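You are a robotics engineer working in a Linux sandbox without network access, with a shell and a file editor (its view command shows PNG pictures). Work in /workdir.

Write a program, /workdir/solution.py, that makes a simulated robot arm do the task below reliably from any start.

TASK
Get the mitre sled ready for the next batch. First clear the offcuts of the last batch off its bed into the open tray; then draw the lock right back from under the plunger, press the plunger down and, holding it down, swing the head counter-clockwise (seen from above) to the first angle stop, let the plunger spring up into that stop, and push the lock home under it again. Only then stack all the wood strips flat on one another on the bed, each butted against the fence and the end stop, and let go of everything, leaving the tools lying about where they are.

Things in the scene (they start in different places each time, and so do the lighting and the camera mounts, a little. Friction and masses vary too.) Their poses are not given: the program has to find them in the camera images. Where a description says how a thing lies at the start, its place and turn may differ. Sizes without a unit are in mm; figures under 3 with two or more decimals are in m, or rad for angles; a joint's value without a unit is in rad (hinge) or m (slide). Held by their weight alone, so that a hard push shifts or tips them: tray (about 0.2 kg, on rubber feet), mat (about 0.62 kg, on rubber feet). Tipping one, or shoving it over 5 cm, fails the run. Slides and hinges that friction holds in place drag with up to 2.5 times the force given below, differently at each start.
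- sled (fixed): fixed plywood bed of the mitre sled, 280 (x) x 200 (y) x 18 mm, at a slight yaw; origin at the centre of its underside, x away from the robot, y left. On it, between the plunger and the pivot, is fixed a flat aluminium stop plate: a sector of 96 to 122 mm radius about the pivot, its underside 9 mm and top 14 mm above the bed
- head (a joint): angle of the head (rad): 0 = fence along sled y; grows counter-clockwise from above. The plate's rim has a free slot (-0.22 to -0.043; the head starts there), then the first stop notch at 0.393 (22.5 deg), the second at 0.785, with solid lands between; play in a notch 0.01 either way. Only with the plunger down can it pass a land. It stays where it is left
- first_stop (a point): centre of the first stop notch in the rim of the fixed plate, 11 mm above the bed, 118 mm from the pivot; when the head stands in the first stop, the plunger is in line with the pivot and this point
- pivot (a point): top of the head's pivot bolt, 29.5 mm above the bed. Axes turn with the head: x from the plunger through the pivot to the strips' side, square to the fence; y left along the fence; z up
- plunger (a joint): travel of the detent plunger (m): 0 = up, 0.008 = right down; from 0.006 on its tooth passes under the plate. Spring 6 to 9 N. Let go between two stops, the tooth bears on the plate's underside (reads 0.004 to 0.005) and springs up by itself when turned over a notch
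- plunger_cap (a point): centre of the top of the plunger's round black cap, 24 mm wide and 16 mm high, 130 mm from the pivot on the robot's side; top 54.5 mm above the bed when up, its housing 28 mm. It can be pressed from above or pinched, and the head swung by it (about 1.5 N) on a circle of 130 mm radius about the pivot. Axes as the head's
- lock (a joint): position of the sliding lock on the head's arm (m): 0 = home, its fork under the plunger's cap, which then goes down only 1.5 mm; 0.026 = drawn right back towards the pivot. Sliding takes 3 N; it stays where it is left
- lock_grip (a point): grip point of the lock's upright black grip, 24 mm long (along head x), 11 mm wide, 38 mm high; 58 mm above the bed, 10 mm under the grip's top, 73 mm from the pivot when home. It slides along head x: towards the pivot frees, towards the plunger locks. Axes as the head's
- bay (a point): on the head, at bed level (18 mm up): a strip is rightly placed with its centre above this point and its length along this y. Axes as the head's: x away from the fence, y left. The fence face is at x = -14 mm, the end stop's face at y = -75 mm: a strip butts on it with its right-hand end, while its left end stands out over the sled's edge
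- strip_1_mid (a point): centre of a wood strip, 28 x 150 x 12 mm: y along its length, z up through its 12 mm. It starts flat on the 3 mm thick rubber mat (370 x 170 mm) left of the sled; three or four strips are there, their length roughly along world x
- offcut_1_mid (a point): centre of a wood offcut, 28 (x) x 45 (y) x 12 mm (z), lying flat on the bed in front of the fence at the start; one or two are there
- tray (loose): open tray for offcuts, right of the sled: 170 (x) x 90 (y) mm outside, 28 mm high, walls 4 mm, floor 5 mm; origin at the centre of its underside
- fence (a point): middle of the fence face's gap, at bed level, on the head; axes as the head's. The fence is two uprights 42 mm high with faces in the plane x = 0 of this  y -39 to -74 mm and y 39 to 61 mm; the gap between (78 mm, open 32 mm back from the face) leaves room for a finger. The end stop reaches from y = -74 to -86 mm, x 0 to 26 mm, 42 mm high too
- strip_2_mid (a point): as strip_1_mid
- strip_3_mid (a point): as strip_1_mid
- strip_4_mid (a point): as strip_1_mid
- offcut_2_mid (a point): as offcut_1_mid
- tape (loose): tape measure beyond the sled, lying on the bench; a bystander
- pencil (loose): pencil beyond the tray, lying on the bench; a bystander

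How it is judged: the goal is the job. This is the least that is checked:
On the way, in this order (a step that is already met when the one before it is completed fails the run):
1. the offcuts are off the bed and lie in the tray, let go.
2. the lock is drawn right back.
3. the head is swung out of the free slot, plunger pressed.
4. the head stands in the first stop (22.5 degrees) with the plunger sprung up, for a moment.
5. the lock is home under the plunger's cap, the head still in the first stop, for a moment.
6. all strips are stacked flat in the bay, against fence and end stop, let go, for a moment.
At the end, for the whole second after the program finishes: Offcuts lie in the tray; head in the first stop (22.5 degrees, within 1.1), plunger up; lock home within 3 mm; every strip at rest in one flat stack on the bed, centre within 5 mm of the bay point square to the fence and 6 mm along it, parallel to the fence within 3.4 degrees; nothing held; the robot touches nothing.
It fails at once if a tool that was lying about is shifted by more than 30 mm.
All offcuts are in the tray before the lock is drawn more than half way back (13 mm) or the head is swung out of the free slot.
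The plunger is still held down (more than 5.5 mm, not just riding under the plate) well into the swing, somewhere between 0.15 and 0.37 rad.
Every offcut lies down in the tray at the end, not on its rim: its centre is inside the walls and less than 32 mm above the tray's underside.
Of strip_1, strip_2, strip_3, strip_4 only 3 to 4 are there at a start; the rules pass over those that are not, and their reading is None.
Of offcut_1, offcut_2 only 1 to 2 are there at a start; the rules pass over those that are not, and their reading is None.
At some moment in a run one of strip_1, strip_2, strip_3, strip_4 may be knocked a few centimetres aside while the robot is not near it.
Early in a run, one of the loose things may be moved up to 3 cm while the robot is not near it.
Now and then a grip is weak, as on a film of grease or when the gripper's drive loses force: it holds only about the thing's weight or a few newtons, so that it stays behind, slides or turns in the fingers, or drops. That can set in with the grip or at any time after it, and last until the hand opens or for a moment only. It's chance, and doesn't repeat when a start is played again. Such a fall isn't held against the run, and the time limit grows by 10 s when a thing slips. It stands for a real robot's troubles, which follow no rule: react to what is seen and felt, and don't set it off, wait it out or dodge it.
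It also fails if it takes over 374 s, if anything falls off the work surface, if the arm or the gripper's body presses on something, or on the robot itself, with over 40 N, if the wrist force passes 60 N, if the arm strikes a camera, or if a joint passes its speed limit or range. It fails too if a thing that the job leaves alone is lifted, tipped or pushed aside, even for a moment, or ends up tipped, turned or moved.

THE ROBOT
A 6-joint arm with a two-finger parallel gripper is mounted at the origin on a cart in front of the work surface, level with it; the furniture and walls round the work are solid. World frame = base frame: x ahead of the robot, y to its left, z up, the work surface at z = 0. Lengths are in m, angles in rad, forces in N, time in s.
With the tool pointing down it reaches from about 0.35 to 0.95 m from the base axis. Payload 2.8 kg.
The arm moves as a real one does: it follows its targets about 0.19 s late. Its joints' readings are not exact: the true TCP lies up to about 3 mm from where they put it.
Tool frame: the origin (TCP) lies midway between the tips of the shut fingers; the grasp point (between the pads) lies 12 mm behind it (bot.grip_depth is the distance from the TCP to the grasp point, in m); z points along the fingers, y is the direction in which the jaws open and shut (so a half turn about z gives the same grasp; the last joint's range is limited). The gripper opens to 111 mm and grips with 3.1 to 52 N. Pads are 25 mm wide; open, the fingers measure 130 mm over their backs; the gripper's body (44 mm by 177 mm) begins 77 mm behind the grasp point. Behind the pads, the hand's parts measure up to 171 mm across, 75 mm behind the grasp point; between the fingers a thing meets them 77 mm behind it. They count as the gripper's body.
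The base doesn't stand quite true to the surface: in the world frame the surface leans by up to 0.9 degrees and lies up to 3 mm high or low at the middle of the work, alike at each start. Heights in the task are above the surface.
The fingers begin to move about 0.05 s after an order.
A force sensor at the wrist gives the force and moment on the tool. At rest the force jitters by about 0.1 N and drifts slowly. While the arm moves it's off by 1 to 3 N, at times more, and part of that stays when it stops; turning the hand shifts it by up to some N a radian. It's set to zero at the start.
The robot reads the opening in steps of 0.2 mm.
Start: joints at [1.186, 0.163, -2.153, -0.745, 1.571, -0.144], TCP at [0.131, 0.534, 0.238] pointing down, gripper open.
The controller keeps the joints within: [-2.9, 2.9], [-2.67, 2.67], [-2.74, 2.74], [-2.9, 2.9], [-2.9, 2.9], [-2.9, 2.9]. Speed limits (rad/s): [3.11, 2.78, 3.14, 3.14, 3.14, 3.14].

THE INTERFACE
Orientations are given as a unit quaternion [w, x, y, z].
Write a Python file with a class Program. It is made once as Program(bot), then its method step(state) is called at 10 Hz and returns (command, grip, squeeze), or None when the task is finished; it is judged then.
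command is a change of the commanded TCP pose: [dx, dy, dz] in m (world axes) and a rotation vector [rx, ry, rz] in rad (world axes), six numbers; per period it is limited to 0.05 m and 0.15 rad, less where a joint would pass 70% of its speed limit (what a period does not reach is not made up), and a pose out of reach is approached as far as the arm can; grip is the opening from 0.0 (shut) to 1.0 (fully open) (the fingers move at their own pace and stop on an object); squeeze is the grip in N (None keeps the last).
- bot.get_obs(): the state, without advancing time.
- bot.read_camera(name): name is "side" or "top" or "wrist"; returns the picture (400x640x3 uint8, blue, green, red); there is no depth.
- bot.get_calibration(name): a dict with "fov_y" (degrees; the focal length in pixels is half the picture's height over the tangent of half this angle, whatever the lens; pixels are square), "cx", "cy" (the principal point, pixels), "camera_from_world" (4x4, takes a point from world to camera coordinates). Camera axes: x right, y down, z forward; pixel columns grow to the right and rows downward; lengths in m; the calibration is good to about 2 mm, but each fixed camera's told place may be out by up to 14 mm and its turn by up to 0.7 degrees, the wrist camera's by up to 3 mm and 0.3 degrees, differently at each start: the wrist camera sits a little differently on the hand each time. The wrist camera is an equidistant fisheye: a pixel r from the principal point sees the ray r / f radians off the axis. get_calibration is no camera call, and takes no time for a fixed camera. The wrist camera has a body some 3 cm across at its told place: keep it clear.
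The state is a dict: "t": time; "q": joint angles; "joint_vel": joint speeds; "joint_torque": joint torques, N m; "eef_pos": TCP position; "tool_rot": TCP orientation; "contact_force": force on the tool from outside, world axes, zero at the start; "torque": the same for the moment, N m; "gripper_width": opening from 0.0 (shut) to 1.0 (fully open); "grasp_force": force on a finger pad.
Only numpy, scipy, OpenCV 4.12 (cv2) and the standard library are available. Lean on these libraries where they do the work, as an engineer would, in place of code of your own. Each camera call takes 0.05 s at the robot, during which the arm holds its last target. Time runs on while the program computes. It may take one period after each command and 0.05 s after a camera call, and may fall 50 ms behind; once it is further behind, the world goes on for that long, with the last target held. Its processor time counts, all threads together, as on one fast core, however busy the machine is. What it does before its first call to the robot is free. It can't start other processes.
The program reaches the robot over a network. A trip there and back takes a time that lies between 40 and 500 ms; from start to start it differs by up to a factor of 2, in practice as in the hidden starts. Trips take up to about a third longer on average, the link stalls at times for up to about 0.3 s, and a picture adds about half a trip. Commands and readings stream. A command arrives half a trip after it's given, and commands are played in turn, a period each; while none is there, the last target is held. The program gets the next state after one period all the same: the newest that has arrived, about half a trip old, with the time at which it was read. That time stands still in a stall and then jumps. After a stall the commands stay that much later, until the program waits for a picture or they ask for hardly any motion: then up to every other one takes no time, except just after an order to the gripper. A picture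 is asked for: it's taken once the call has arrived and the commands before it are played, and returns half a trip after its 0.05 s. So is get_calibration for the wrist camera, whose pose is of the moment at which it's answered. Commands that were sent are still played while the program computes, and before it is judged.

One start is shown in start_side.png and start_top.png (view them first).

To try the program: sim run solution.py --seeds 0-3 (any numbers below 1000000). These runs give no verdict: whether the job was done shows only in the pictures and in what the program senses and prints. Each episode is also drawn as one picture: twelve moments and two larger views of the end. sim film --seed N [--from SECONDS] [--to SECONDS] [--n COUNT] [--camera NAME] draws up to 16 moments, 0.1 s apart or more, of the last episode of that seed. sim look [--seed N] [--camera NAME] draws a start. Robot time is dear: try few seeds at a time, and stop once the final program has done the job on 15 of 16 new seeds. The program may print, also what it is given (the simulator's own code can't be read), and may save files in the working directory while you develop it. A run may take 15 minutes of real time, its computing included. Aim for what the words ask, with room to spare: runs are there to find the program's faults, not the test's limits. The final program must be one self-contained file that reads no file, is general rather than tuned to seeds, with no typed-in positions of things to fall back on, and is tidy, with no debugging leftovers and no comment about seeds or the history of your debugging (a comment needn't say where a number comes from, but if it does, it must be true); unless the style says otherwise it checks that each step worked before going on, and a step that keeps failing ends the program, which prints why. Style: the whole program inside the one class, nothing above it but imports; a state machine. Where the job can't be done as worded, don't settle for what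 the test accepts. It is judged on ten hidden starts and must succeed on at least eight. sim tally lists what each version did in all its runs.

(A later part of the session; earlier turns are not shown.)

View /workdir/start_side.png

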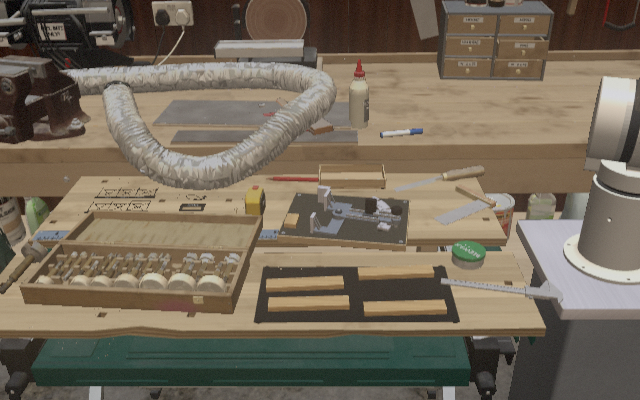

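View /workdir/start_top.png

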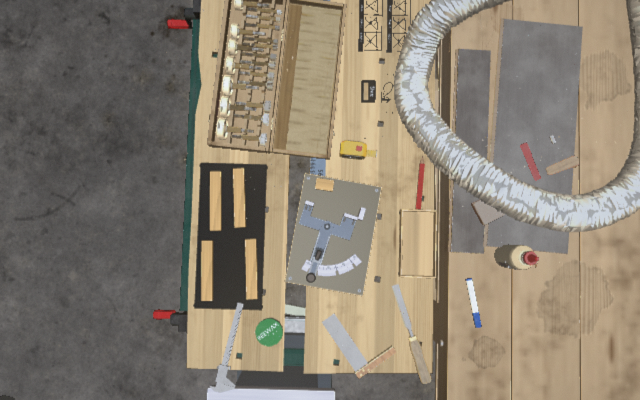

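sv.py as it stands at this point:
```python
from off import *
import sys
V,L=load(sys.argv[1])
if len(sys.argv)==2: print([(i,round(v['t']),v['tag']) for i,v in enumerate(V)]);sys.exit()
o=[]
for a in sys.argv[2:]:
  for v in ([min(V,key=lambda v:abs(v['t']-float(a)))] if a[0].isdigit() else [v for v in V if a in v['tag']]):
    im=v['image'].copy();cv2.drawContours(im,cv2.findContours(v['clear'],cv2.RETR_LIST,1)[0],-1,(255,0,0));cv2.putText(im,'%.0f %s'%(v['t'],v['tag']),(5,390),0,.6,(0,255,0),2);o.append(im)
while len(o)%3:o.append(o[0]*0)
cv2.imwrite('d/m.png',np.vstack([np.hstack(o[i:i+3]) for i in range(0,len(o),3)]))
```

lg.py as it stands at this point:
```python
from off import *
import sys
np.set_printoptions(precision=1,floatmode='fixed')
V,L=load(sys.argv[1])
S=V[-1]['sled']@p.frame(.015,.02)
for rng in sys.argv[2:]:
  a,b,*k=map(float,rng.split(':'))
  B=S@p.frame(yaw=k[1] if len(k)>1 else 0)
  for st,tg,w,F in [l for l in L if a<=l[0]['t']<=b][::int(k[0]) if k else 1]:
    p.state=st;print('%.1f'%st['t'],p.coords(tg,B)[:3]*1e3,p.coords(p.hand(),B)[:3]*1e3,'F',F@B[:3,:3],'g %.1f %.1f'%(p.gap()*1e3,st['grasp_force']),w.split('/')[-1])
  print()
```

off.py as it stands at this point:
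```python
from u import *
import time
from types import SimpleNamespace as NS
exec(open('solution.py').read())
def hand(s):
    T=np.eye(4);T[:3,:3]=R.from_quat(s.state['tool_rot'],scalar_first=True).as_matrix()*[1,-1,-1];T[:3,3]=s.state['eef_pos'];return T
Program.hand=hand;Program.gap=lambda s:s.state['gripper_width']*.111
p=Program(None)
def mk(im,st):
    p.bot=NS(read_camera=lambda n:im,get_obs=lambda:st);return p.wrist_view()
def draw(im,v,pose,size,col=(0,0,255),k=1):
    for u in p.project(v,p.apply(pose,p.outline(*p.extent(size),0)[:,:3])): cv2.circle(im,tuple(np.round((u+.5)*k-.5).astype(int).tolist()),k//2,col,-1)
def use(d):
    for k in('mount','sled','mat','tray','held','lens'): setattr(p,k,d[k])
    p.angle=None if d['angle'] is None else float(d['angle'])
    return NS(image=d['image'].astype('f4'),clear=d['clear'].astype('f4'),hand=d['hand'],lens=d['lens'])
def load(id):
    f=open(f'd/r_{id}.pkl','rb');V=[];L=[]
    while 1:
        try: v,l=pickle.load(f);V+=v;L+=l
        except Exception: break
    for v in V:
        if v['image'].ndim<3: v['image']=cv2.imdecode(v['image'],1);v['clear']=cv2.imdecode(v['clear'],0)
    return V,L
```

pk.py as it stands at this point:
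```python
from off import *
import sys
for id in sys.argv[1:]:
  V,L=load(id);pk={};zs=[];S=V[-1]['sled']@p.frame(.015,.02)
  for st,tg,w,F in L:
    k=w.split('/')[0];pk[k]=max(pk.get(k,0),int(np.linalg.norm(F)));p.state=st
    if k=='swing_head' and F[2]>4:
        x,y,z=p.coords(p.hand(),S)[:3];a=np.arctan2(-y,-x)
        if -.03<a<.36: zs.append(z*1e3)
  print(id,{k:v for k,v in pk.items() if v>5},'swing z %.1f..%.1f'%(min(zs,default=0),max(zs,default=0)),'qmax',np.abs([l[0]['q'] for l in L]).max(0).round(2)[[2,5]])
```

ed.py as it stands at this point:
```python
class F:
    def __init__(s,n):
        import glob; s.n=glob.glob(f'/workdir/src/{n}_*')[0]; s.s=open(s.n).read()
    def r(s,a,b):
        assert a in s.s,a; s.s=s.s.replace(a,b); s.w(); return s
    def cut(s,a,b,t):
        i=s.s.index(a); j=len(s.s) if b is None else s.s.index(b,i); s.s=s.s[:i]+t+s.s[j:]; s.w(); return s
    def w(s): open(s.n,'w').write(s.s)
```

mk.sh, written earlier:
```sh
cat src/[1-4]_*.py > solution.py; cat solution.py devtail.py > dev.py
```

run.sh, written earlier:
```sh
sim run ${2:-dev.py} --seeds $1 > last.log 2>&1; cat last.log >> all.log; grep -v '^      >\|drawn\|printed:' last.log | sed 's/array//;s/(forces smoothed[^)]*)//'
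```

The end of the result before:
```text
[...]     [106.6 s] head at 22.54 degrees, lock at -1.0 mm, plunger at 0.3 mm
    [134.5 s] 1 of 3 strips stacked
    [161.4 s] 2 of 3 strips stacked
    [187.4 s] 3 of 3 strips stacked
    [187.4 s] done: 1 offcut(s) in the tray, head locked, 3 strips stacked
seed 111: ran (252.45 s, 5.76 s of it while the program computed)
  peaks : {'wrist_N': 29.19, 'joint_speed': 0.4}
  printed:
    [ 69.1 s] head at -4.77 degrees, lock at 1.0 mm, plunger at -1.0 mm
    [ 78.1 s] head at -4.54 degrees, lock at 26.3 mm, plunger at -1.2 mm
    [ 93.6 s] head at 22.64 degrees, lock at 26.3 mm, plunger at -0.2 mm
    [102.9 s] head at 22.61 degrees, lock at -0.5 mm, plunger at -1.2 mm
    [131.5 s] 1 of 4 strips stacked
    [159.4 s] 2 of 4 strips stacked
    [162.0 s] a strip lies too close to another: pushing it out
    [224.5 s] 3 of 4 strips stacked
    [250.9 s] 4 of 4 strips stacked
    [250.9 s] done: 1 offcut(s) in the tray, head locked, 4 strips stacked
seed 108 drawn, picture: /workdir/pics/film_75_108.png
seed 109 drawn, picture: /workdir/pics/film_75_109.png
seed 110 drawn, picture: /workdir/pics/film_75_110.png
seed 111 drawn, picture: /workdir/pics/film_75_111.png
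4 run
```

```bash
cd /workdir && sim run solution.py --seeds 112-115 2>&1 | tee -a final.log | sed 's/(forces smoothed[^)]*)//'; python3 - <<'E'
import cv2,glob,numpy as np
ims=[]
for s in range(100,116):
    im=cv2.imread(glob.glob(f'pics/film_*_{s}.png')[0])
    a=cv2.resize(im[760:1000,250:570],None,fx=1.5,fy=1.5,interpolation=cv2.INTER_CUBIC);b=cv2.resize(im[810:1050,730:1050],None,fx=1.5,fy=1.5,interpolation=cv2.INTER_CUBIC)
    o=np.hstack([a,b]);cv2.putText(o,str(s),(5,25),0,.8,(0,255,0),2);ims.append(o)
for k in(0,1): cv2.imwrite(f'd/end{k}.png',np.vstack([np.hstack(ims[8*k+i:8*k+i+2]) for i in range(0,8,2)]))
E
sim tally | tail -30
```

View /workdir/d/end0.png

View /workdir/d/end1.png

```text
seed 112: ran (328.71 s, 11.13 s of it while the program computed)
  peaks : {'wrist_N': 34.16, 'joint_speed': 0.42}
  printed:
    [ 94.8 s] head at -5.82 degrees, lock at 0.8 mm, plunger at 0.0 mm
    [103.5 s] head at -5.80 degrees, lock at 25.8 mm, plunger at 0.3 mm
    [119.2 s] head at 22.87 degrees, lock at 25.8 mm, plunger at 3.5 mm
    [128.5 s] head at 22.49 degrees, lock at 25.8 mm, plunger at -0.2 mm
    [137.5 s] head at 22.46 degrees, lock at -0.5 mm, plunger at 0.0 mm
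    [163.9 s] 1 of 4 strips stacked
    [179.7 s] the stack seems out of order
    [189.0 s] 1 of 4 strips stacked
    [202.2 s] pick_strip: The piece has left the fingers.
    [205.9 s] 1 of 4 strips stacked
    [233.8 s] 2 of 4 strips stacked
    [236.4 s] a strip lies too close to another: pushing it out
    [254.0 s] there is no room for the fingers beside the piece
    [259.9 s] there is no room for the fingers beside the piece
    [265.5 s] there is no room for the fingers beside the piece
    [271.0 s] there is no room for the fingers beside the piece
    [277.0 s] there is no room for the fingers beside the piece
    [327.1 s] 3 of 4 strips stacked
    [327.1 s] giving up in choose_strip: no success in 12 tries
seed 113: ran (220.33 s, 6.06 s of it while the program computed)
  peaks : {'wrist_N': 28.4, 'joint_speed': 0.41}
  printed:
    [ 83.6 s] head at -10.23 degrees, lock at 0.5 mm, plunger at 0.3 mm
    [ 91.5 s] head at -10.50 degrees, lock at 25.8 mm, plunger at -0.7 mm
    [107.4 s] head at 22.92 degrees, lock at 25.8 mm, plunger at 3.5 mm
    [116.0 s] head at 22.47 degrees, lock at 25.8 mm, plunger at -0.2 mm
    [124.6 s] head at 22.41 degrees, lock at -0.2 mm, plunger at -0.2 mm
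    [151.0 s] 1 of 3 strips stacked
    [194.1 s] 2 of 3 strips stacked
    [218.9 s] 3 of 3 strips stacked
    [218.9 s] done: 2 offcut(s) in the tray, head locked, 3 strips stacked
seed 114: ran (194.22 s, 9.88 s of it while the program computed)
  peaks : {'wrist_N': 32.4, 'joint_speed': 0.39}
  printed:
    [ 61.5 s] head at -11.03 degrees, lock at 1.0 mm, plunger at -0.5 mm
    [ 69.9 s] head at -10.97 degrees, lock at 25.8 mm, plunger at -0.5 mm
    [ 85.6 s] head at 22.48 degrees, lock at 25.8 mm, plunger at 0.3 mm
    [ 94.5 s] head at 22.46 degrees, lock at -0.2 mm, plunger at 0.0 mm
    [122.1 s] 1 of 4 strips stacked
    [148.8 s] 2 of 4 strips stacked
    [172.9 s] 3 of 4 strips stacked
    [191.7 s] giving up in find_lost_strip: 3 of 4 strips are stacked, and no other is to be found
seed 115: ran (193.49 s, 4.76 s of it while the program computed)
  peaks : {'wrist_N': 29.06, 'joint_speed': 0.4}
  printed:
    [ 83.2 s] head at -6.52 degrees, lock at 0.0 mm, plunger at 0.3 mm
    [ 91.2 s] head at -6.35 degrees, lock at 26.3 mm, plunger at -0.2 mm
    [106.3 s] head at 22.57 degrees, lock at 26.0 mm, plunger at -0.5 mm
    [114.3 s] head at 22.52 degrees, lock at -1.0 mm, plunger at -0.7 mm
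    [140.8 s] 1 of 3 strips stacked
    [166.3 s] 2 of 3 strips stacked
    [192.0 s] 3 of 3 strips stacked
    [192.0 s] done: 2 offcut(s) in the tray, head locked, 3 strips stacked
seed 112 drawn, picture: /workdir/pics/film_79_112.png
seed 113 drawn, picture: /workdir/pics/film_79_113.png
seed 114 drawn, picture: /workdir/pics/film_79_114.png
seed 115 drawn, picture: /workdir/pics/film_79_115.png
4 run
versions 1-5: 11 runs
version 6, dev.py: 4 runs, on seeds 1-4; peak wrist force 40 N, highest fall 596 mm, largest shift of a thing to be left alone 1 mm
version 7, dev.py: 4 runs, on seeds 4-7; peak wrist force 34 N, highest fall 676 mm, largest shift of a thing to be left alone 1 mm
version 8, probe.py: 20 runs, on seeds 4-23; peak wrist force 0 N, highest fall 0 mm, largest shift of a thing to be left alone 1 mm
version 9, dev.py: 4 runs, on seeds 4-5,7-8; peak wrist force 60 N, highest fall 702 mm, largest shift of a thing to be left alone 2 mm
version 10, dev.py: 4 runs, on seeds 1,5-6,8; peak wrist force 29 N, highest fall 0 mm, largest shift of a thing to be left alone 1 mm
version 11, dev.py: 4 runs, on seeds 1,6,8-9; peak wrist force 30 N, highest fall 738 mm, largest shift of a thing to be left alone 1 mm
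version 12, drop.py: 4 runs, on seeds 10-13; peak wrist force 30 N, highest fall 50 mm, largest shift of a thing to be left alone 1 mm
version 13, sec.py: 2 runs, on seeds 8,13; peak wrist force 30 N, highest fall 600 mm, largest shift of a thing to be left alone 1 mm
version 14, dev.py: 2 runs, on seeds 3,13; peak wrist force 32 N, highest fall 0 mm, largest shift of a thing to be left alone 1 mm
version 15, dev.py: 2 runs, on seeds 3,13; peak wrist force 50 N, highest fall 0 mm, largest shift of a thing to be left alone 1 mm
version 16, dev.py: 2 runs, on seeds 3,13; peak wrist force 28 N, highest fall 0 mm, largest shift of a thing to be left alone 1 mm
version 17, solution.py as it stands: 16 runs, on seeds 100-115; peak wrist force 34 N, highest fall 671 mm, largest shift of a thing to be left alone 1 mm
```

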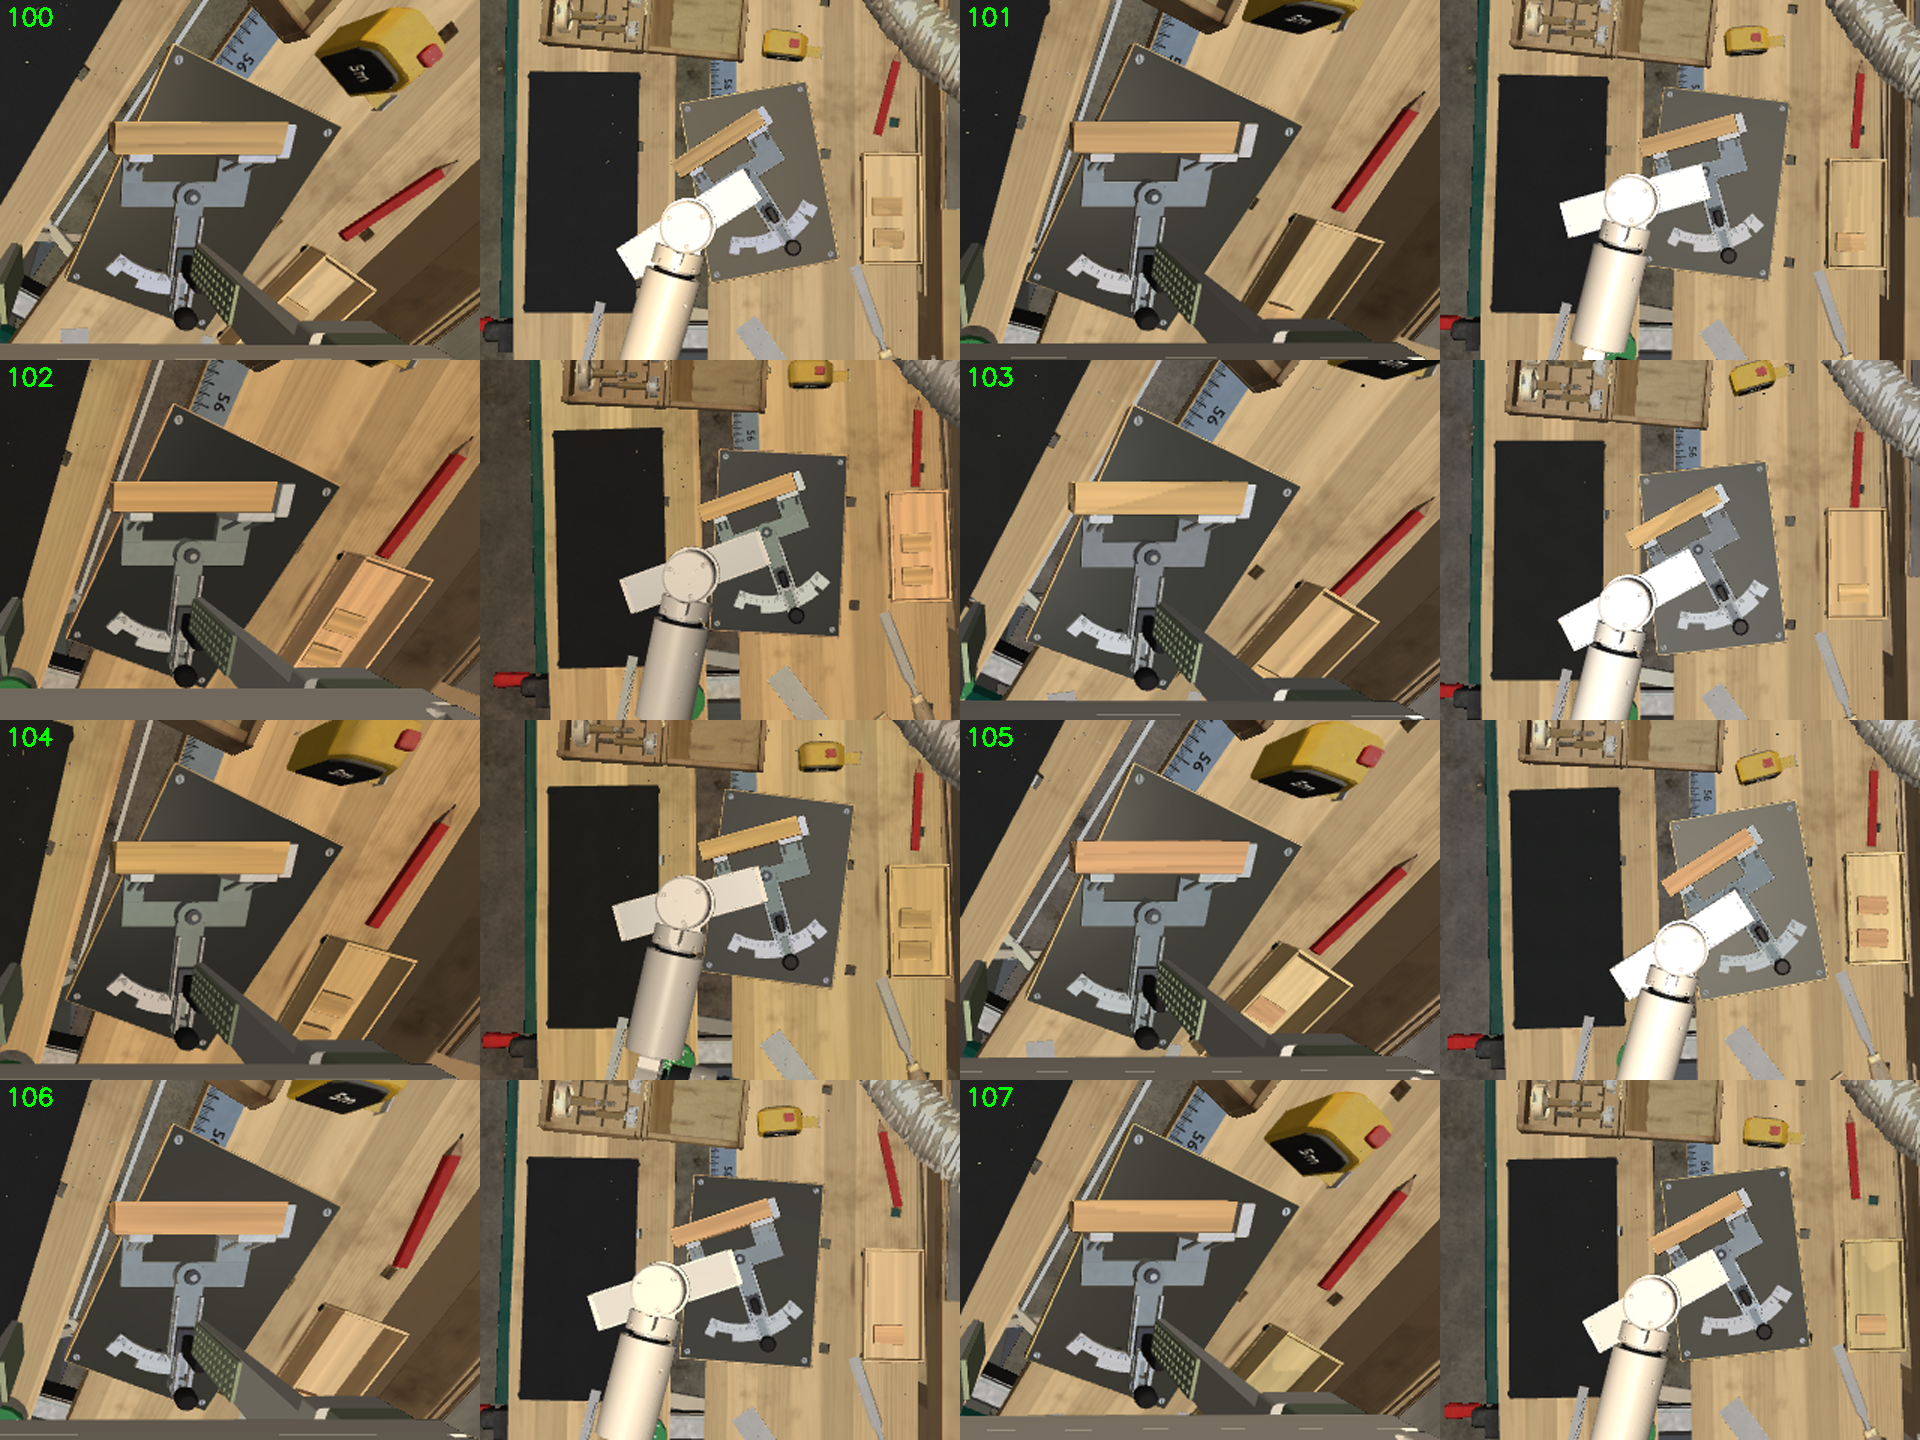

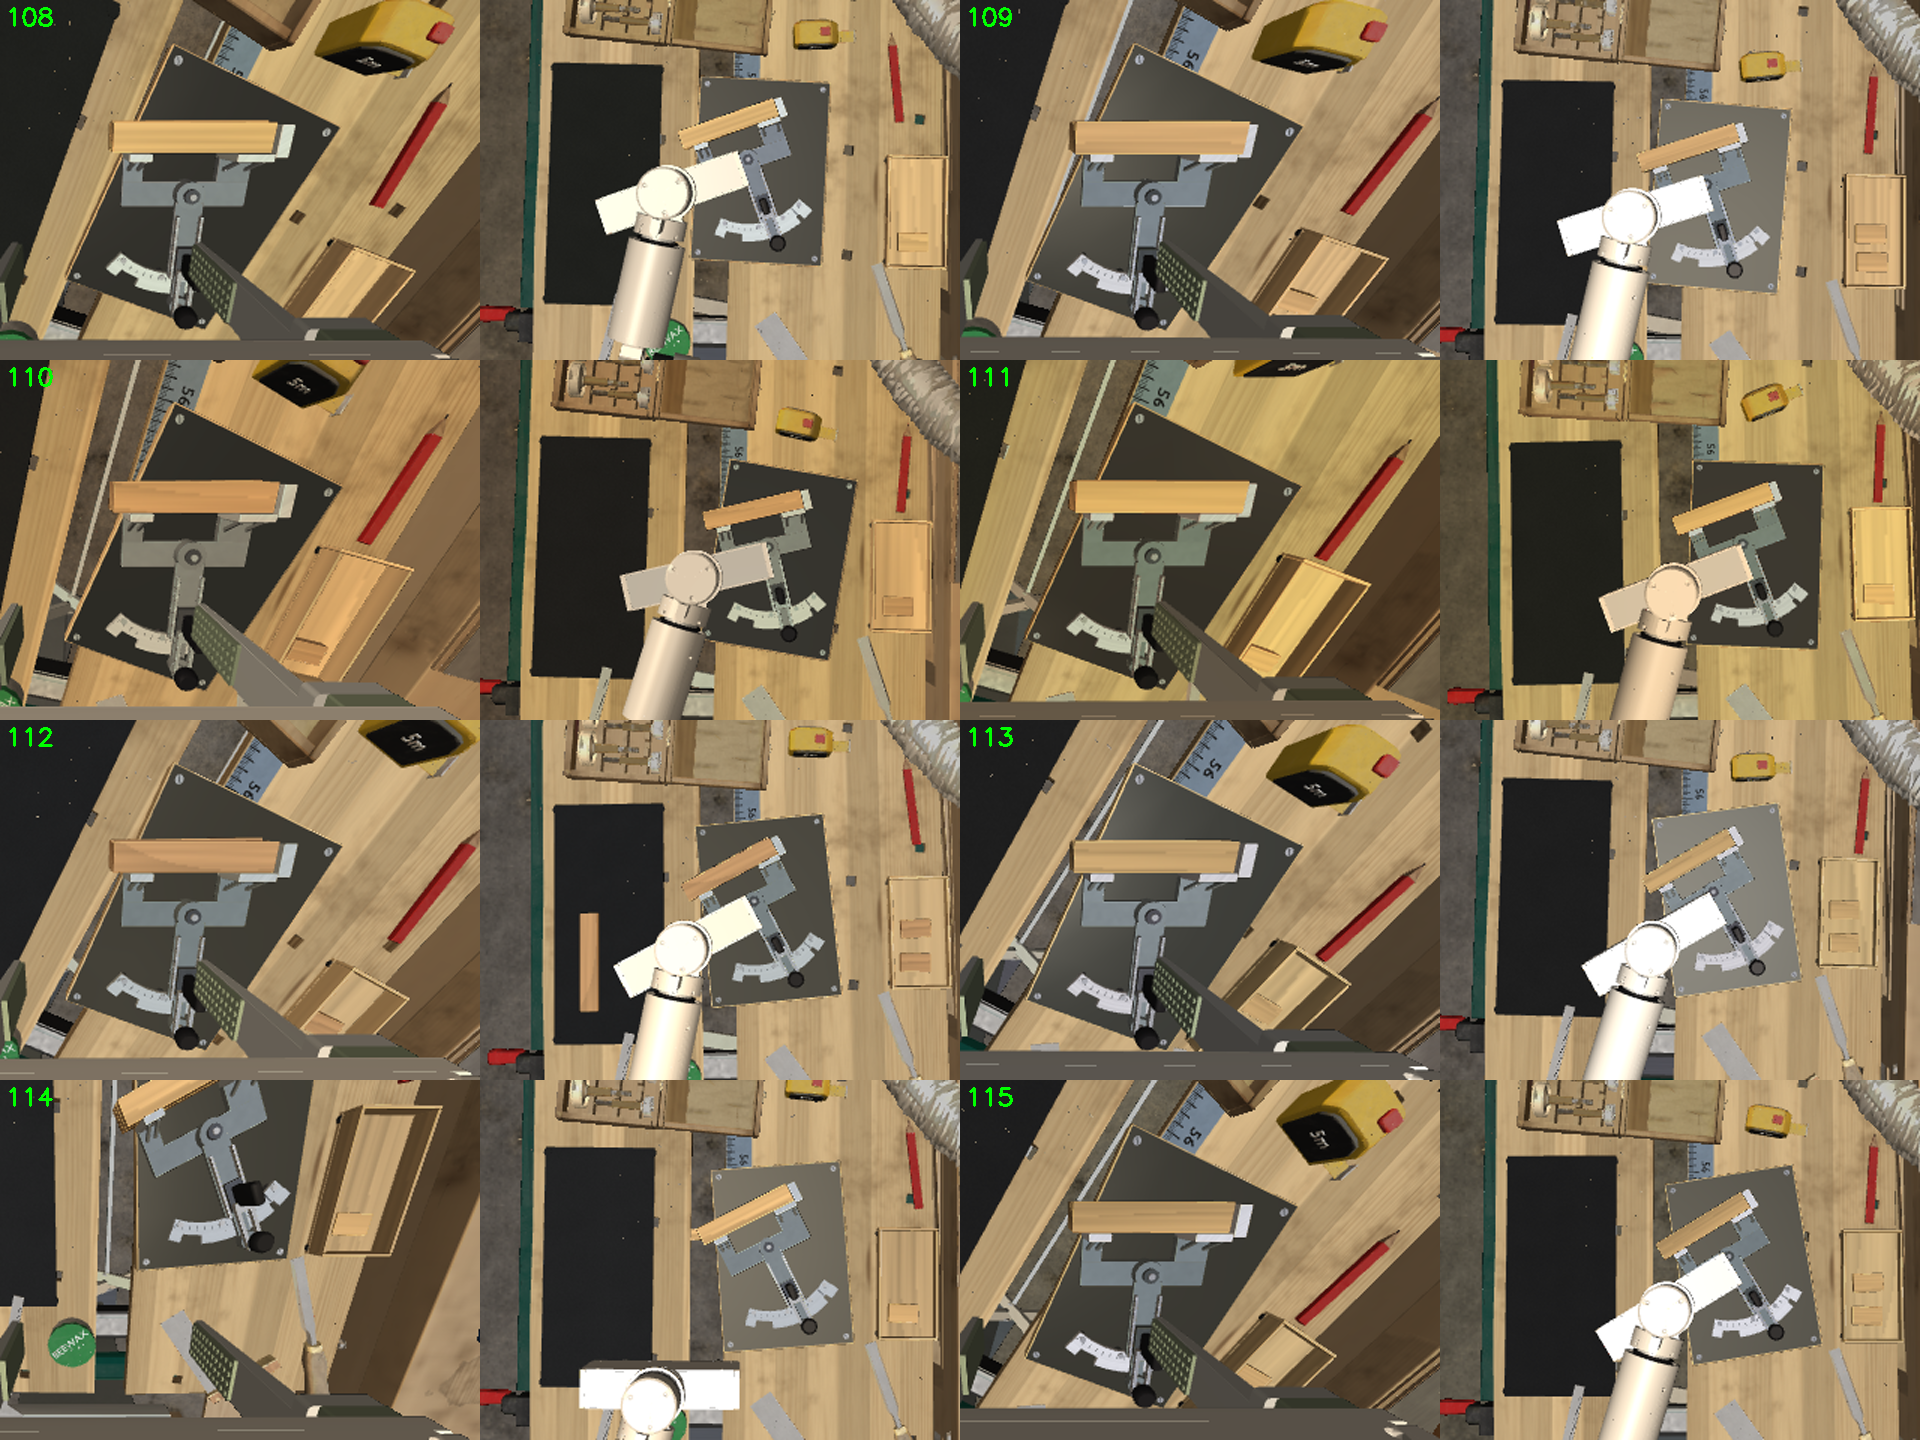

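```bash
cd /workdir && sim film --seed 114 --from 0 --to 45 --n 16 --camera top; sim film --seed 112 --from 232 --to 300 --n 12 --camera wrist; sh run.sh 112
```

```text
picture: /workdir/pics/part_6_114.png
picture: /workdir/pics/part_7_112.png
seed 112: ran (319.42 s, 10.31 s of it while the program computed)
  peaks : {'wrist_N': 29.07, 'joint_speed': 0.42}
    ID 96864 trip 0.33
       count 4.23
       sled [ 545.  -132.7   17.9   79.9    6.8   -4. ] -0.1 mount [ 0.2  2.6  1.8 -0.4 -0.7  0. ]
         38.8 pick (([-0.6,  0.1, -1.3, -0.6,  0. , -0. ]), 10.8, 1.0)
         65.6 pick (([-0.6,  0. , -1.1,  2.9,  0. ,  0. ]), 11.5, 1.0)
    [ 72.3 s] the grip feels weak: putting the piece back to grip it afresh
    [ 72.5 s] pick_offcut: The piece has left the fingers.
         78.3 pick (([-0.7,  0.3, -0.9, -1.3,  0. ,  0. ]), 10.9, 1.0)
    [106.5 s] head at -5.83 degrees, lock at 0.8 mm, plunger at 0.3 mm
    [115.4 s] head at -5.82 degrees, lock at 25.8 mm, plunger at -0.5 mm
    [130.8 s] head at 22.98 degrees, lock at 25.8 mm, plunger at 3.3 mm
    [140.0 s] head at 22.50 degrees, lock at 26.0 mm, plunger at 0.0 mm
    [149.1 s] head at 22.46 degrees, lock at -0.5 mm, plunger at 0.5 mm
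         155.5 pick (([-0.1,  0.8,  1.5, -0.8,  0. , -0. ]), -0.4, 1.0)
         165.6 carry_strip (([-0.2, -0. , -0. , -2.2,  9.1, -0. ]), 63.5, 0.91)
         178.0 read_stack (([0.5, 1.3, 1.2, 9.7, 0. , 0. ]), 13.2, 1.0)
    [178.0 s] 1 of 4 strips stacked
         183.8 pick (([ 1.8,  0.9,  5.2, -1.5,  0. ,  0. ]), -1.3, 1.0)
         194.0 carry_strip (([-0.2, -0.2,  0. , -0.3, -3. , -0. ]), 63.5, 0.91)
         194.0 read_stack (([-0.6,  1.2,  0.7,  5.8,  0. ,  0. ]), 12.7, 0.91)
         205.9 read_stack (([ 0.6,  0.5, -0.1,  8.8,  0. ,  0. ]), 23.9, 1.0)
    [205.9 s] 2 of 4 strips stacked
    [208.4 s] a strip lies too close to another: pushing it out
         225.5 pick (([-1.1,  1.1, -0. ,  0.3,  0. ,  0. ]), -0.8, 1.0)
    [225.5 s] there is no room for the fingers beside the piece
         230.8 pick (([-1.1,  1.2, -0.3,  0.8,  0. ,  0. ]), -1.3, 1.0)
    [230.8 s] there is no room for the fingers beside the piece
         236.4 pick (([-1.2,  1.2, -0.2,  0.5,  0. ,  0. ]), -1.4, 1.0)
    [236.4 s] there is no room for the fingers beside the piece
         241.9 pick (([-1.1,  1.2, -0.3,  0.6,  0. ,  0. ]), -1.3, 1.0)
    [241.9 s] there is no room for the fingers beside the piece
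         247.7 pick (([-1.2,  1.2, -0.2,  1.7,  0. , -0. ]), -1.4, 1.0)
         270.8 pick (([-0.9,  0.9,  1. , -0.8,  0. , -0. ]), -0.9, 1.0)
         281.0 carry_strip (([-0.4, -0.1,  0. , -2.1, 10.2, -0. ]), 63.4, 0.91)
         281.0 read_stack (([-0.4, -0.2, -0. ,  2.1,  0. , -0. ]), 24.0, 0.91)
         291.6 read_stack (([ 1.3,  0.1, -0.5,  4.3,  0. ,  0. ]), 35.5, 0.97)
    [291.6 s] 3 of 4 strips stacked
         297.3 pick (([-0.8,  0.7,  0.2,  1.8,  0. ,  0. ]), -0.4, 1.0)
         307.6 carry_strip (([-0.2, -0.1,  0. , -1.6,  9.3, -0. ]), 63.5, 0.91)
         307.6 read_stack (([ 0.2, -0.5, -0.1,  0.9,  0. , -0. ]), 35.9, 0.91)
         317.8 read_stack (([ 0.8, -0.1,  0.4,  0.9,  0. , -0. ]), 48.4, 1.0)
    [317.8 s] 4 of 4 strips stacked
    [317.8 s] done: 2 offcut(s) in the tray, head locked, 4 strips stacked
1 run
```

```bash
cd /workdir && python3 sv.py 96864 208.4 222 225.5; python3 lg.py 96864 168:175:3:-1.178; cat > t13.py <<'E'
from off import *
V,L=load(96864)
ch=[d for d in V if 'choose_strip' in d['tag'] and 215<d['t']<250];pk=[d for d in V if 'pick' in d['tag'] and 215<d['t']<250]
for a,b in zip(ch,pk):
    v=use(a);P=p.find_pieces([v],p.mat,.28,p.STRIP,[-.003],p.LYING)
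    print([(p.coords(q.pose,p.mat)[:4]*1e3).round(1) for q in P]);p.choose(P);q=p.piece;print(np.array(p.plan_grip(q,P))*1e3)
    q.pose=p.facing(q.pose,-.6);v=use(b);s=p.fit_piece([v],q.pose,q.size,p.LYING,7);q.pose=p.level(s.pose,s.height);print(np.array(p.plan_grip(q,P))*1e3)
E
python3 t13.py
```

View /workdir/d/m.png

View /workdir/pics/part_6_114.png

```text
168.1 [-12.5  62.0   8.1] [-13.4  60.9   9.9] F [-0.9 -0.1  0.2] g 27.6 25.0 settle
168.3 [-12.5  62.0   8.1] [-12.5  61.9   9.7] F [-0.4  0.1  0.3] g 27.6 25.0 settle
168.7 [-12.5  62.0   8.1] [-12.5  62.0   8.7] F [-0.4 -0.0 -0.0] g 27.6 25.0 settle
168.9 [-12.1  61.6   7.7] [-12.4  62.0   8.8] F [-0.0  0.1 -0.2] g 27.6 25.0 creep
169.2 [-11.5  61.0   7.1] [-12.4  62.1   8.8] F [-0.3  0.0 -0.3] g 27.9 14.0 creep
169.5 [-10.9  60.4   6.5] [-12.4  62.1   8.8] F [-0.1  0.2 -0.2] g 27.9 14.0 creep
169.8 [-10.4  59.8   5.9] [-12.6  62.2   7.9] F [-0.2  0.3 -0.0] g 27.9 14.0 creep
170.1 [-9.8 59.2  5.3] [-11.5  61.6   7.5] F [-0.1  0.3 -0.0] g 27.9 14.0 creep
170.4 [-9.2 58.6  4.7] [-10.3  60.8   7.0] F [ 0.4 -0.3 -0.2] g 27.9 14.0 creep
170.8 [-9.2 58.0  4.1] [-10.1  60.5   6.4] F [-5.3 -0.1  2.1] g 27.9 14.0 creep
171.0 [-9.2 57.4  3.5] [-10.1  60.5   5.9] F [-9.0  0.0  2.6] g 27.9 14.0 creep
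171.3 [-9.2 56.8  2.9] [-10.1  60.5   5.4] F [-11.9  -1.0   3.9] g 27.9 14.0 creep
171.7 [-9.2 56.6  2.3] [-10.0  60.7   5.2] F [-12.4   0.8   4.7] g 27.9 14.0 creep
172.0 [-9.2 56.6  1.9] [-10.0  60.6   5.1] F [-13.9   0.8   8.2] g 27.9 14.0 creep
172.2 [-9.2 56.6  1.9] [-9.9 60.6  4.9] F [-17.8  -2.8  13.9] g 27.9 14.0 creep
172.6 [-9.2 56.6  1.9] [-9.8 60.7  4.8] F [-20.3  -6.8  19.8] g 27.9 14.0 creep
172.8 [-9.2 56.6  1.9] [-9.8 60.7  4.8] F [-20.2  -6.7  19.9] g 27.9 14.0 creep
173.2 [-9.2 56.6  1.9] [-9.8 60.7  4.7] F [-20.0  -6.7  20.0] g 27.9 14.0 set_jaws
173.4 [-9.2 56.6  1.9] [-9.7 60.7  4.8] F [-20.1  -6.5  20.2] g 27.9 14.0 set_jaws
173.8 [-9.2 56.6  1.9] [-8.4 58.0  3.2] F [0.1 0.4 0.3] g 41.8 0.0 set_jaws
174.0 [-9.2 56.6 34.6] [-9.0 57.0  2.6] F [0.2 0.2 0.5] g 41.8 0.0 glide
174.3 [-9.2 56.6 80.4] [-9.1 56.8  2.5] F [0.4 0.1 0.9] g 41.8 0.0 glide
174.6 [-11.9  54.4  86.4] [-9.8 55.8 21.7] F [-0.1  1.1  0.3] g 41.8 0.0 glide
174.9 [-24.2  44.4  92.7] [-8.7 56.6 71.2] F [-0.8 -0.4  0.9] g 41.8 0.0 glide

[array([  93.2,  -28.4,   11.6, 3059.4]), array([113.1, -60.1,  11.3, -77.6])]
[ 70. 986.]
[70.  5.]
[array([  93.2,  -28.6,   11.9, 3058.7]), array([113. , -60.2,  11.6, -77.6])]
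[ 70. 986.]
[70.  5.]
[array([  93.2,  -28.4,   12.2, 3058.8]), array([112.9, -60.2,  11.7, -78. ])]
[ 70. 986.]
[70.  5.]
[array([  93.4,  -28.5,   12.7, 3058.6]), array([ 113.2,  -60.2,   12.5, 3063.2])]
[-70. 986.]
[70.  5.]
[array([  93.2,  -28.5,   12.1, 3059.1]), array([ 113. ,  -60.2,   11.8, 3063.3])]
[-70. 986.]
[70.  5.]
```

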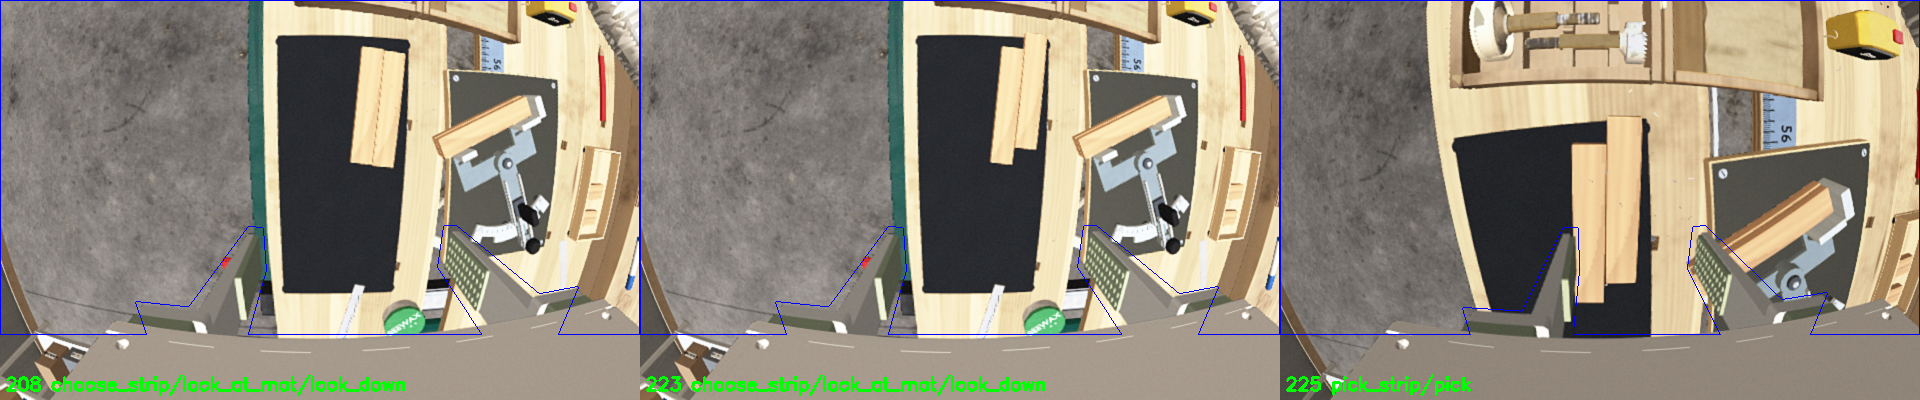

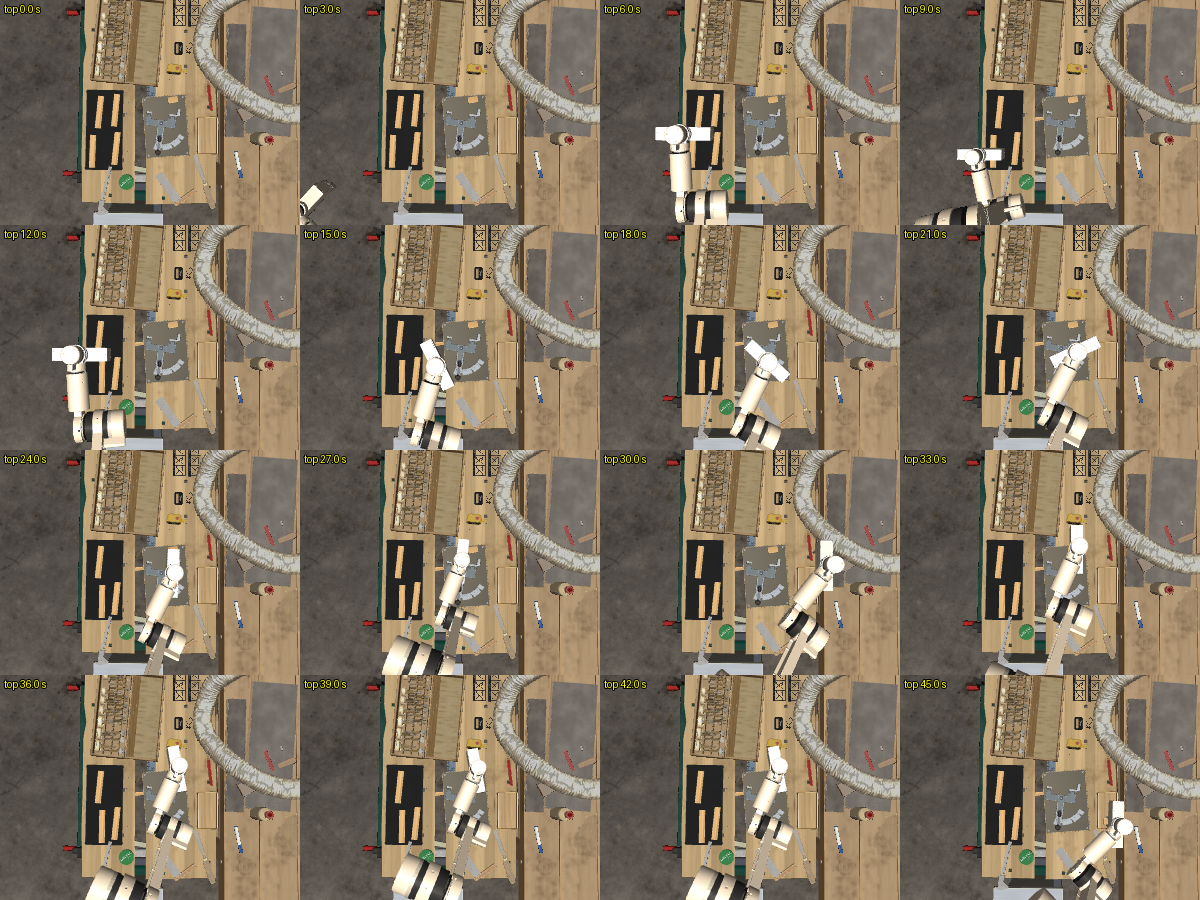

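```bash
cd /workdir && python3 - <<'E' && sh mk.sh && sim film --seed 114 --from 12 --to 15 --n 16 --camera side && sh run.sh 112,103 && python3 pk.py 96864
from ed import F
f=F(2)
f.r('''    def plan_grip(self, piece, others):
        """Where along a piece to grip it, and how much room there is beside it for the fingers."""''','''    def plan_grip(self, piece, others, margin=0.004):
        """Where along a piece to grip it, and how much room there is beside it for the pads and a margin."""''')
f.r("np.abs(x - shift) < 0.016]","np.abs(x - shift) < half_pad]")
f.r("        reach = piece.size[0] / 2 - 0.005\n","        reach, half_pad = piece.size[0] / 2 - 0.005, self.PAD_WIDTH / 2 + margin\n")
f.r('''        shift, room = self.plan_grip(piece, self.neighbours)
        if room <''','''        shift, room = self.plan_grip(piece, self.neighbours)
        if room < self.FINGER_ROOM:
            shift, room = self.plan_grip(piece, self.neighbours, margin=0.0015)
        if room <''')
f.r('''        if not (yield from self.pick(-0.6)):
''','''        if not (yield from self.pick(-0.6)):
            if not self.choose([self.piece], self.neighbours):
                return self.part_strips
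''')
f.r("self.feel(strip[:3, 0], 0.03, 5.0, 0.006)","self.feel(strip[:3, 0], 0.035, 5.0, 0.006)")
f.r("self.choose_strip: (12,","self.choose_strip: (16,").r("self.pick_strip: (14,","self.pick_strip: (16,")
f.r("self.frame(-0.003, 0.003, 0.004)","self.frame(-0.005, 0.003, 0.005)")
f.r("self.frame(y=0.046)","self.frame(y=0.05)")
F(3).r("range(42)","range(46)")
F(1).r("    FULL_GAP = 0.111\n","    FULL_GAP, PAD_WIDTH = 0.111, 0.025\n")
E
ls -t pics/part_* | head -1
```

View /workdir/pics/part_8_114.png

```text
picture: /workdir/pics/part_8_114.png
seed 112: ran (314.78 s, 7.61 s of it while the program computed)
  peaks : {'wrist_N': 30.26, 'joint_speed': 0.42}
    ID 96864 trip 0.33
       count 4.23
       sled [ 545.  -132.7   17.8   80.4    7.2   -4. ] -0.1 mount [ 0.3  2.5  1.8 -0.  -0.4  0.1]
         39.3 pick (([-0.5,  0. , -0.5,  3.7,  0. ,  0. ]), 11.5, 1.0)
         66.8 pick (([-0.6, -0.1, -0.7,  5. ,  0. , -0. ]), 11.7, 1.0)
    [ 95.7 s] head at -5.75 degrees, lock at 0.5 mm, plunger at -0.5 mm
    [104.3 s] head at -5.73 degrees, lock at 25.8 mm, plunger at -0.5 mm
    [120.0 s] head at 22.93 degrees, lock at 25.5 mm, plunger at 3.5 mm
    [129.2 s] head at 22.47 degrees, lock at 25.8 mm, plunger at -0.5 mm
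    [138.1 s] head at 22.35 degrees, lock at -0.5 mm, plunger at -0.2 mm
         144.1 pick (([ 0.1,  0.9,  1.7, -0.9,  0. , -0. ]), -0.7, 1.0)
         154.2 carry_strip (([-0.2, -0.1, -0. , -1.3,  2.7,  0. ]), 63.4, 0.91)
         165.9 read_stack (([ 0.5,  0.1,  1.3,  5.8,  0. , -0. ]), 13.3, 1.0)
    [165.9 s] 1 of 4 strips stacked
         171.7 pick (([ 1.8,  0.9,  5. , -1.9,  0. ,  0. ]), -1.4, 1.0)
         181.9 carry_strip (([-0.1, -0.3,  0.1,  0.1,  2.6, -0. ]), 63.5, 0.91)
         181.9 read_stack (([-0.6, -0.4, -0.1,  1.9,  0. , -0. ]), 11.9, 0.91)
         194.2 read_stack (([ 0.3,  0.2,  1.7,  4.6,  0. , -0. ]), 25.7, 1.0)
    [194.2 s] 2 of 4 strips stacked
    [196.7 s] a strip lies too close to another: pushing it out
         214.9 pick (([-1.2,  1.2, -0.9,  0.4,  0. ,  0. ]), -1.4, 1.0)
         240.2 pick (([-0.7,  0.9,  1.6,  0.1,  0. ,  0. ]), -0.4, 1.0)
         250.4 carry_strip (([-0.3, -0.1, -0.1, -0.6, -3. ,  0. ]), 63.4, 0.91)
         250.4 read_stack (([-0.4, -0.5, -0.1,  3.2,  0. , -0. ]), 23.9, 0.91)
         262.2 read_stack (([ 0.2,  0. ,  1.8,  0.4,  0. , -0. ]), 37.8, 0.99)
    [262.2 s] 3 of 4 strips stacked
         267.9 pick (([-0.7,  0.6,  0. ,  0.7,  0. ,  0. ]), -0.8, 1.0)
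    [275.3 s] the grip feels weak: putting the piece back to grip it afresh
         291.6 pick (([-0.7,  0.6,  0.4,  2.9,  0. ,  0. ]), 0.0, 1.0)
         301.9 carry_strip (([-0.2, -0.1, -0. , -0.1,  1.2,  0. ]), 63.4, 0.91)
         301.9 read_stack (([ 0.2, -0.7, -0.2,  3.3,  0. , -0. ]), 35.8, 0.91)
         313.2 read_stack (([ 0.6, -0.2,  0.7,  1.5,  0. , -0. ]), 48.7, 1.0)
    [313.2 s] 4 of 4 strips stacked
    [313.2 s] done: 2 offcut(s) in the tray, head locked, 4 strips stacked
seed 103: ran (243.04 s, 6.27 s of it while the program computed)
  peaks : {'wrist_N': 30.57, 'joint_speed': 0.42}
    ID 4128 trip 0.26
       count 4.19
       sled [ 530.9 -141.1   17.9  102.3    6.4   -4.9] -0.181 mount [ 2.1  2.4  2.4  0.6 -2.5  0.3]
         35.4 pick (([-0.4,  0.3,  0.5,  1.7,  0. ,  0. ]), 12.3, 1.0)
    [ 62.9 s] head at -10.61 degrees, lock at 1.8 mm, plunger at -0.2 mm
    [ 71.6 s] head at -10.74 degrees, lock at 25.8 mm, plunger at -0.2 mm
    [ 87.3 s] head at 22.91 degrees, lock at 26.5 mm, plunger at 4.3 mm
    [ 96.0 s] head at 22.46 degrees, lock at 25.8 mm, plunger at -0.7 mm
    [104.9 s] head at 22.43 degrees, lock at -0.2 mm, plunger at -0.2 mm
         110.7 pick (([0.9, 1. , 3.3, 0.3, 0. , 0. ]), 0.2, 1.0)
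         120.3 carry_strip (([-0.2,  0.2, -0.1, -3.2,  2.9, -0. ]), 63.4, 0.91)
         131.0 read_stack (([ 0.1, -0. ,  2. , -0.3,  0. , -0. ]), 14.0, 1.0)
    [131.0 s] 1 of 4 strips stacked
         136.1 pick (([-0. ,  0.5,  1.7, -0.9,  0. , -0. ]), 0.7, 1.0)
         145.4 carry_strip (([-0.2,  0.2, -0.1, -1.9,  8.2, -0. ]), 63.4, 0.91)
         145.4 read_stack (([-1.2,  0.1, -0. ,  1. ,  0. ,  0. ]), 12.0, 0.91)
         155.9 read_stack (([ 0. ,  0.1,  2. , -1.2,  0. , -0. ]), 26.0, 0.99)
    [155.9 s] 2 of 4 strips stacked
    [158.1 s] a strip lies too close to another: pushing it out
         174.5 pick (([-0.3,  1.5,  1.6,  3.4,  0. ,  0. ]), 0.9, 1.0)
         194.9 pick (([-0.9,  1.6,  0.6, -0.2,  0. , -0. ]), -0.8, 1.0)
         204.2 carry_strip (([ 0.3, -0. , -0.1, -1.5,  2.6,  0. ]), 63.3, 0.91)
         204.2 read_stack (([-0.7, -0.1, -0.1,  1.2,  0. , -0. ]), 23.9, 0.91)
         215.8 read_stack (([0. , 0.1, 1.9, 0.7, 0. , 0. ]), 37.9, 0.99)
    [215.8 s] 3 of 4 strips stacked
         221.1 pick (([-0.7,  0.5,  1.3, -0.8,  0. , -0. ]), 0.7, 1.0)
         230.5 carry_strip (([ 0.3,  0.2, -0.1, -3. , -0.3,  0. ]), 63.4, 0.91)
         230.5 read_stack (([-0.7, -0.1, -0.1,  1.2,  0. , -0. ]), 35.9, 0.91)
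         241.5 read_stack (([-1.9, -0.4,  1.4,  2.2,  0. , -0. ]), 49.4, 1.0)
    [241.5 s] 4 of 4 strips stacked
    [241.5 s] done: 1 offcut(s) in the tray, head locked, 4 strips stacked
2 run
96864 {'check_tray': 27, 'draw_lock': 26, 'swing_head': 27, 'check_head': 9, 'push_lock': 24, 'lay_strip': 31} swing z 45.8..47.7 qmax [2.59 2.36]
pics/part_8_114.png
```

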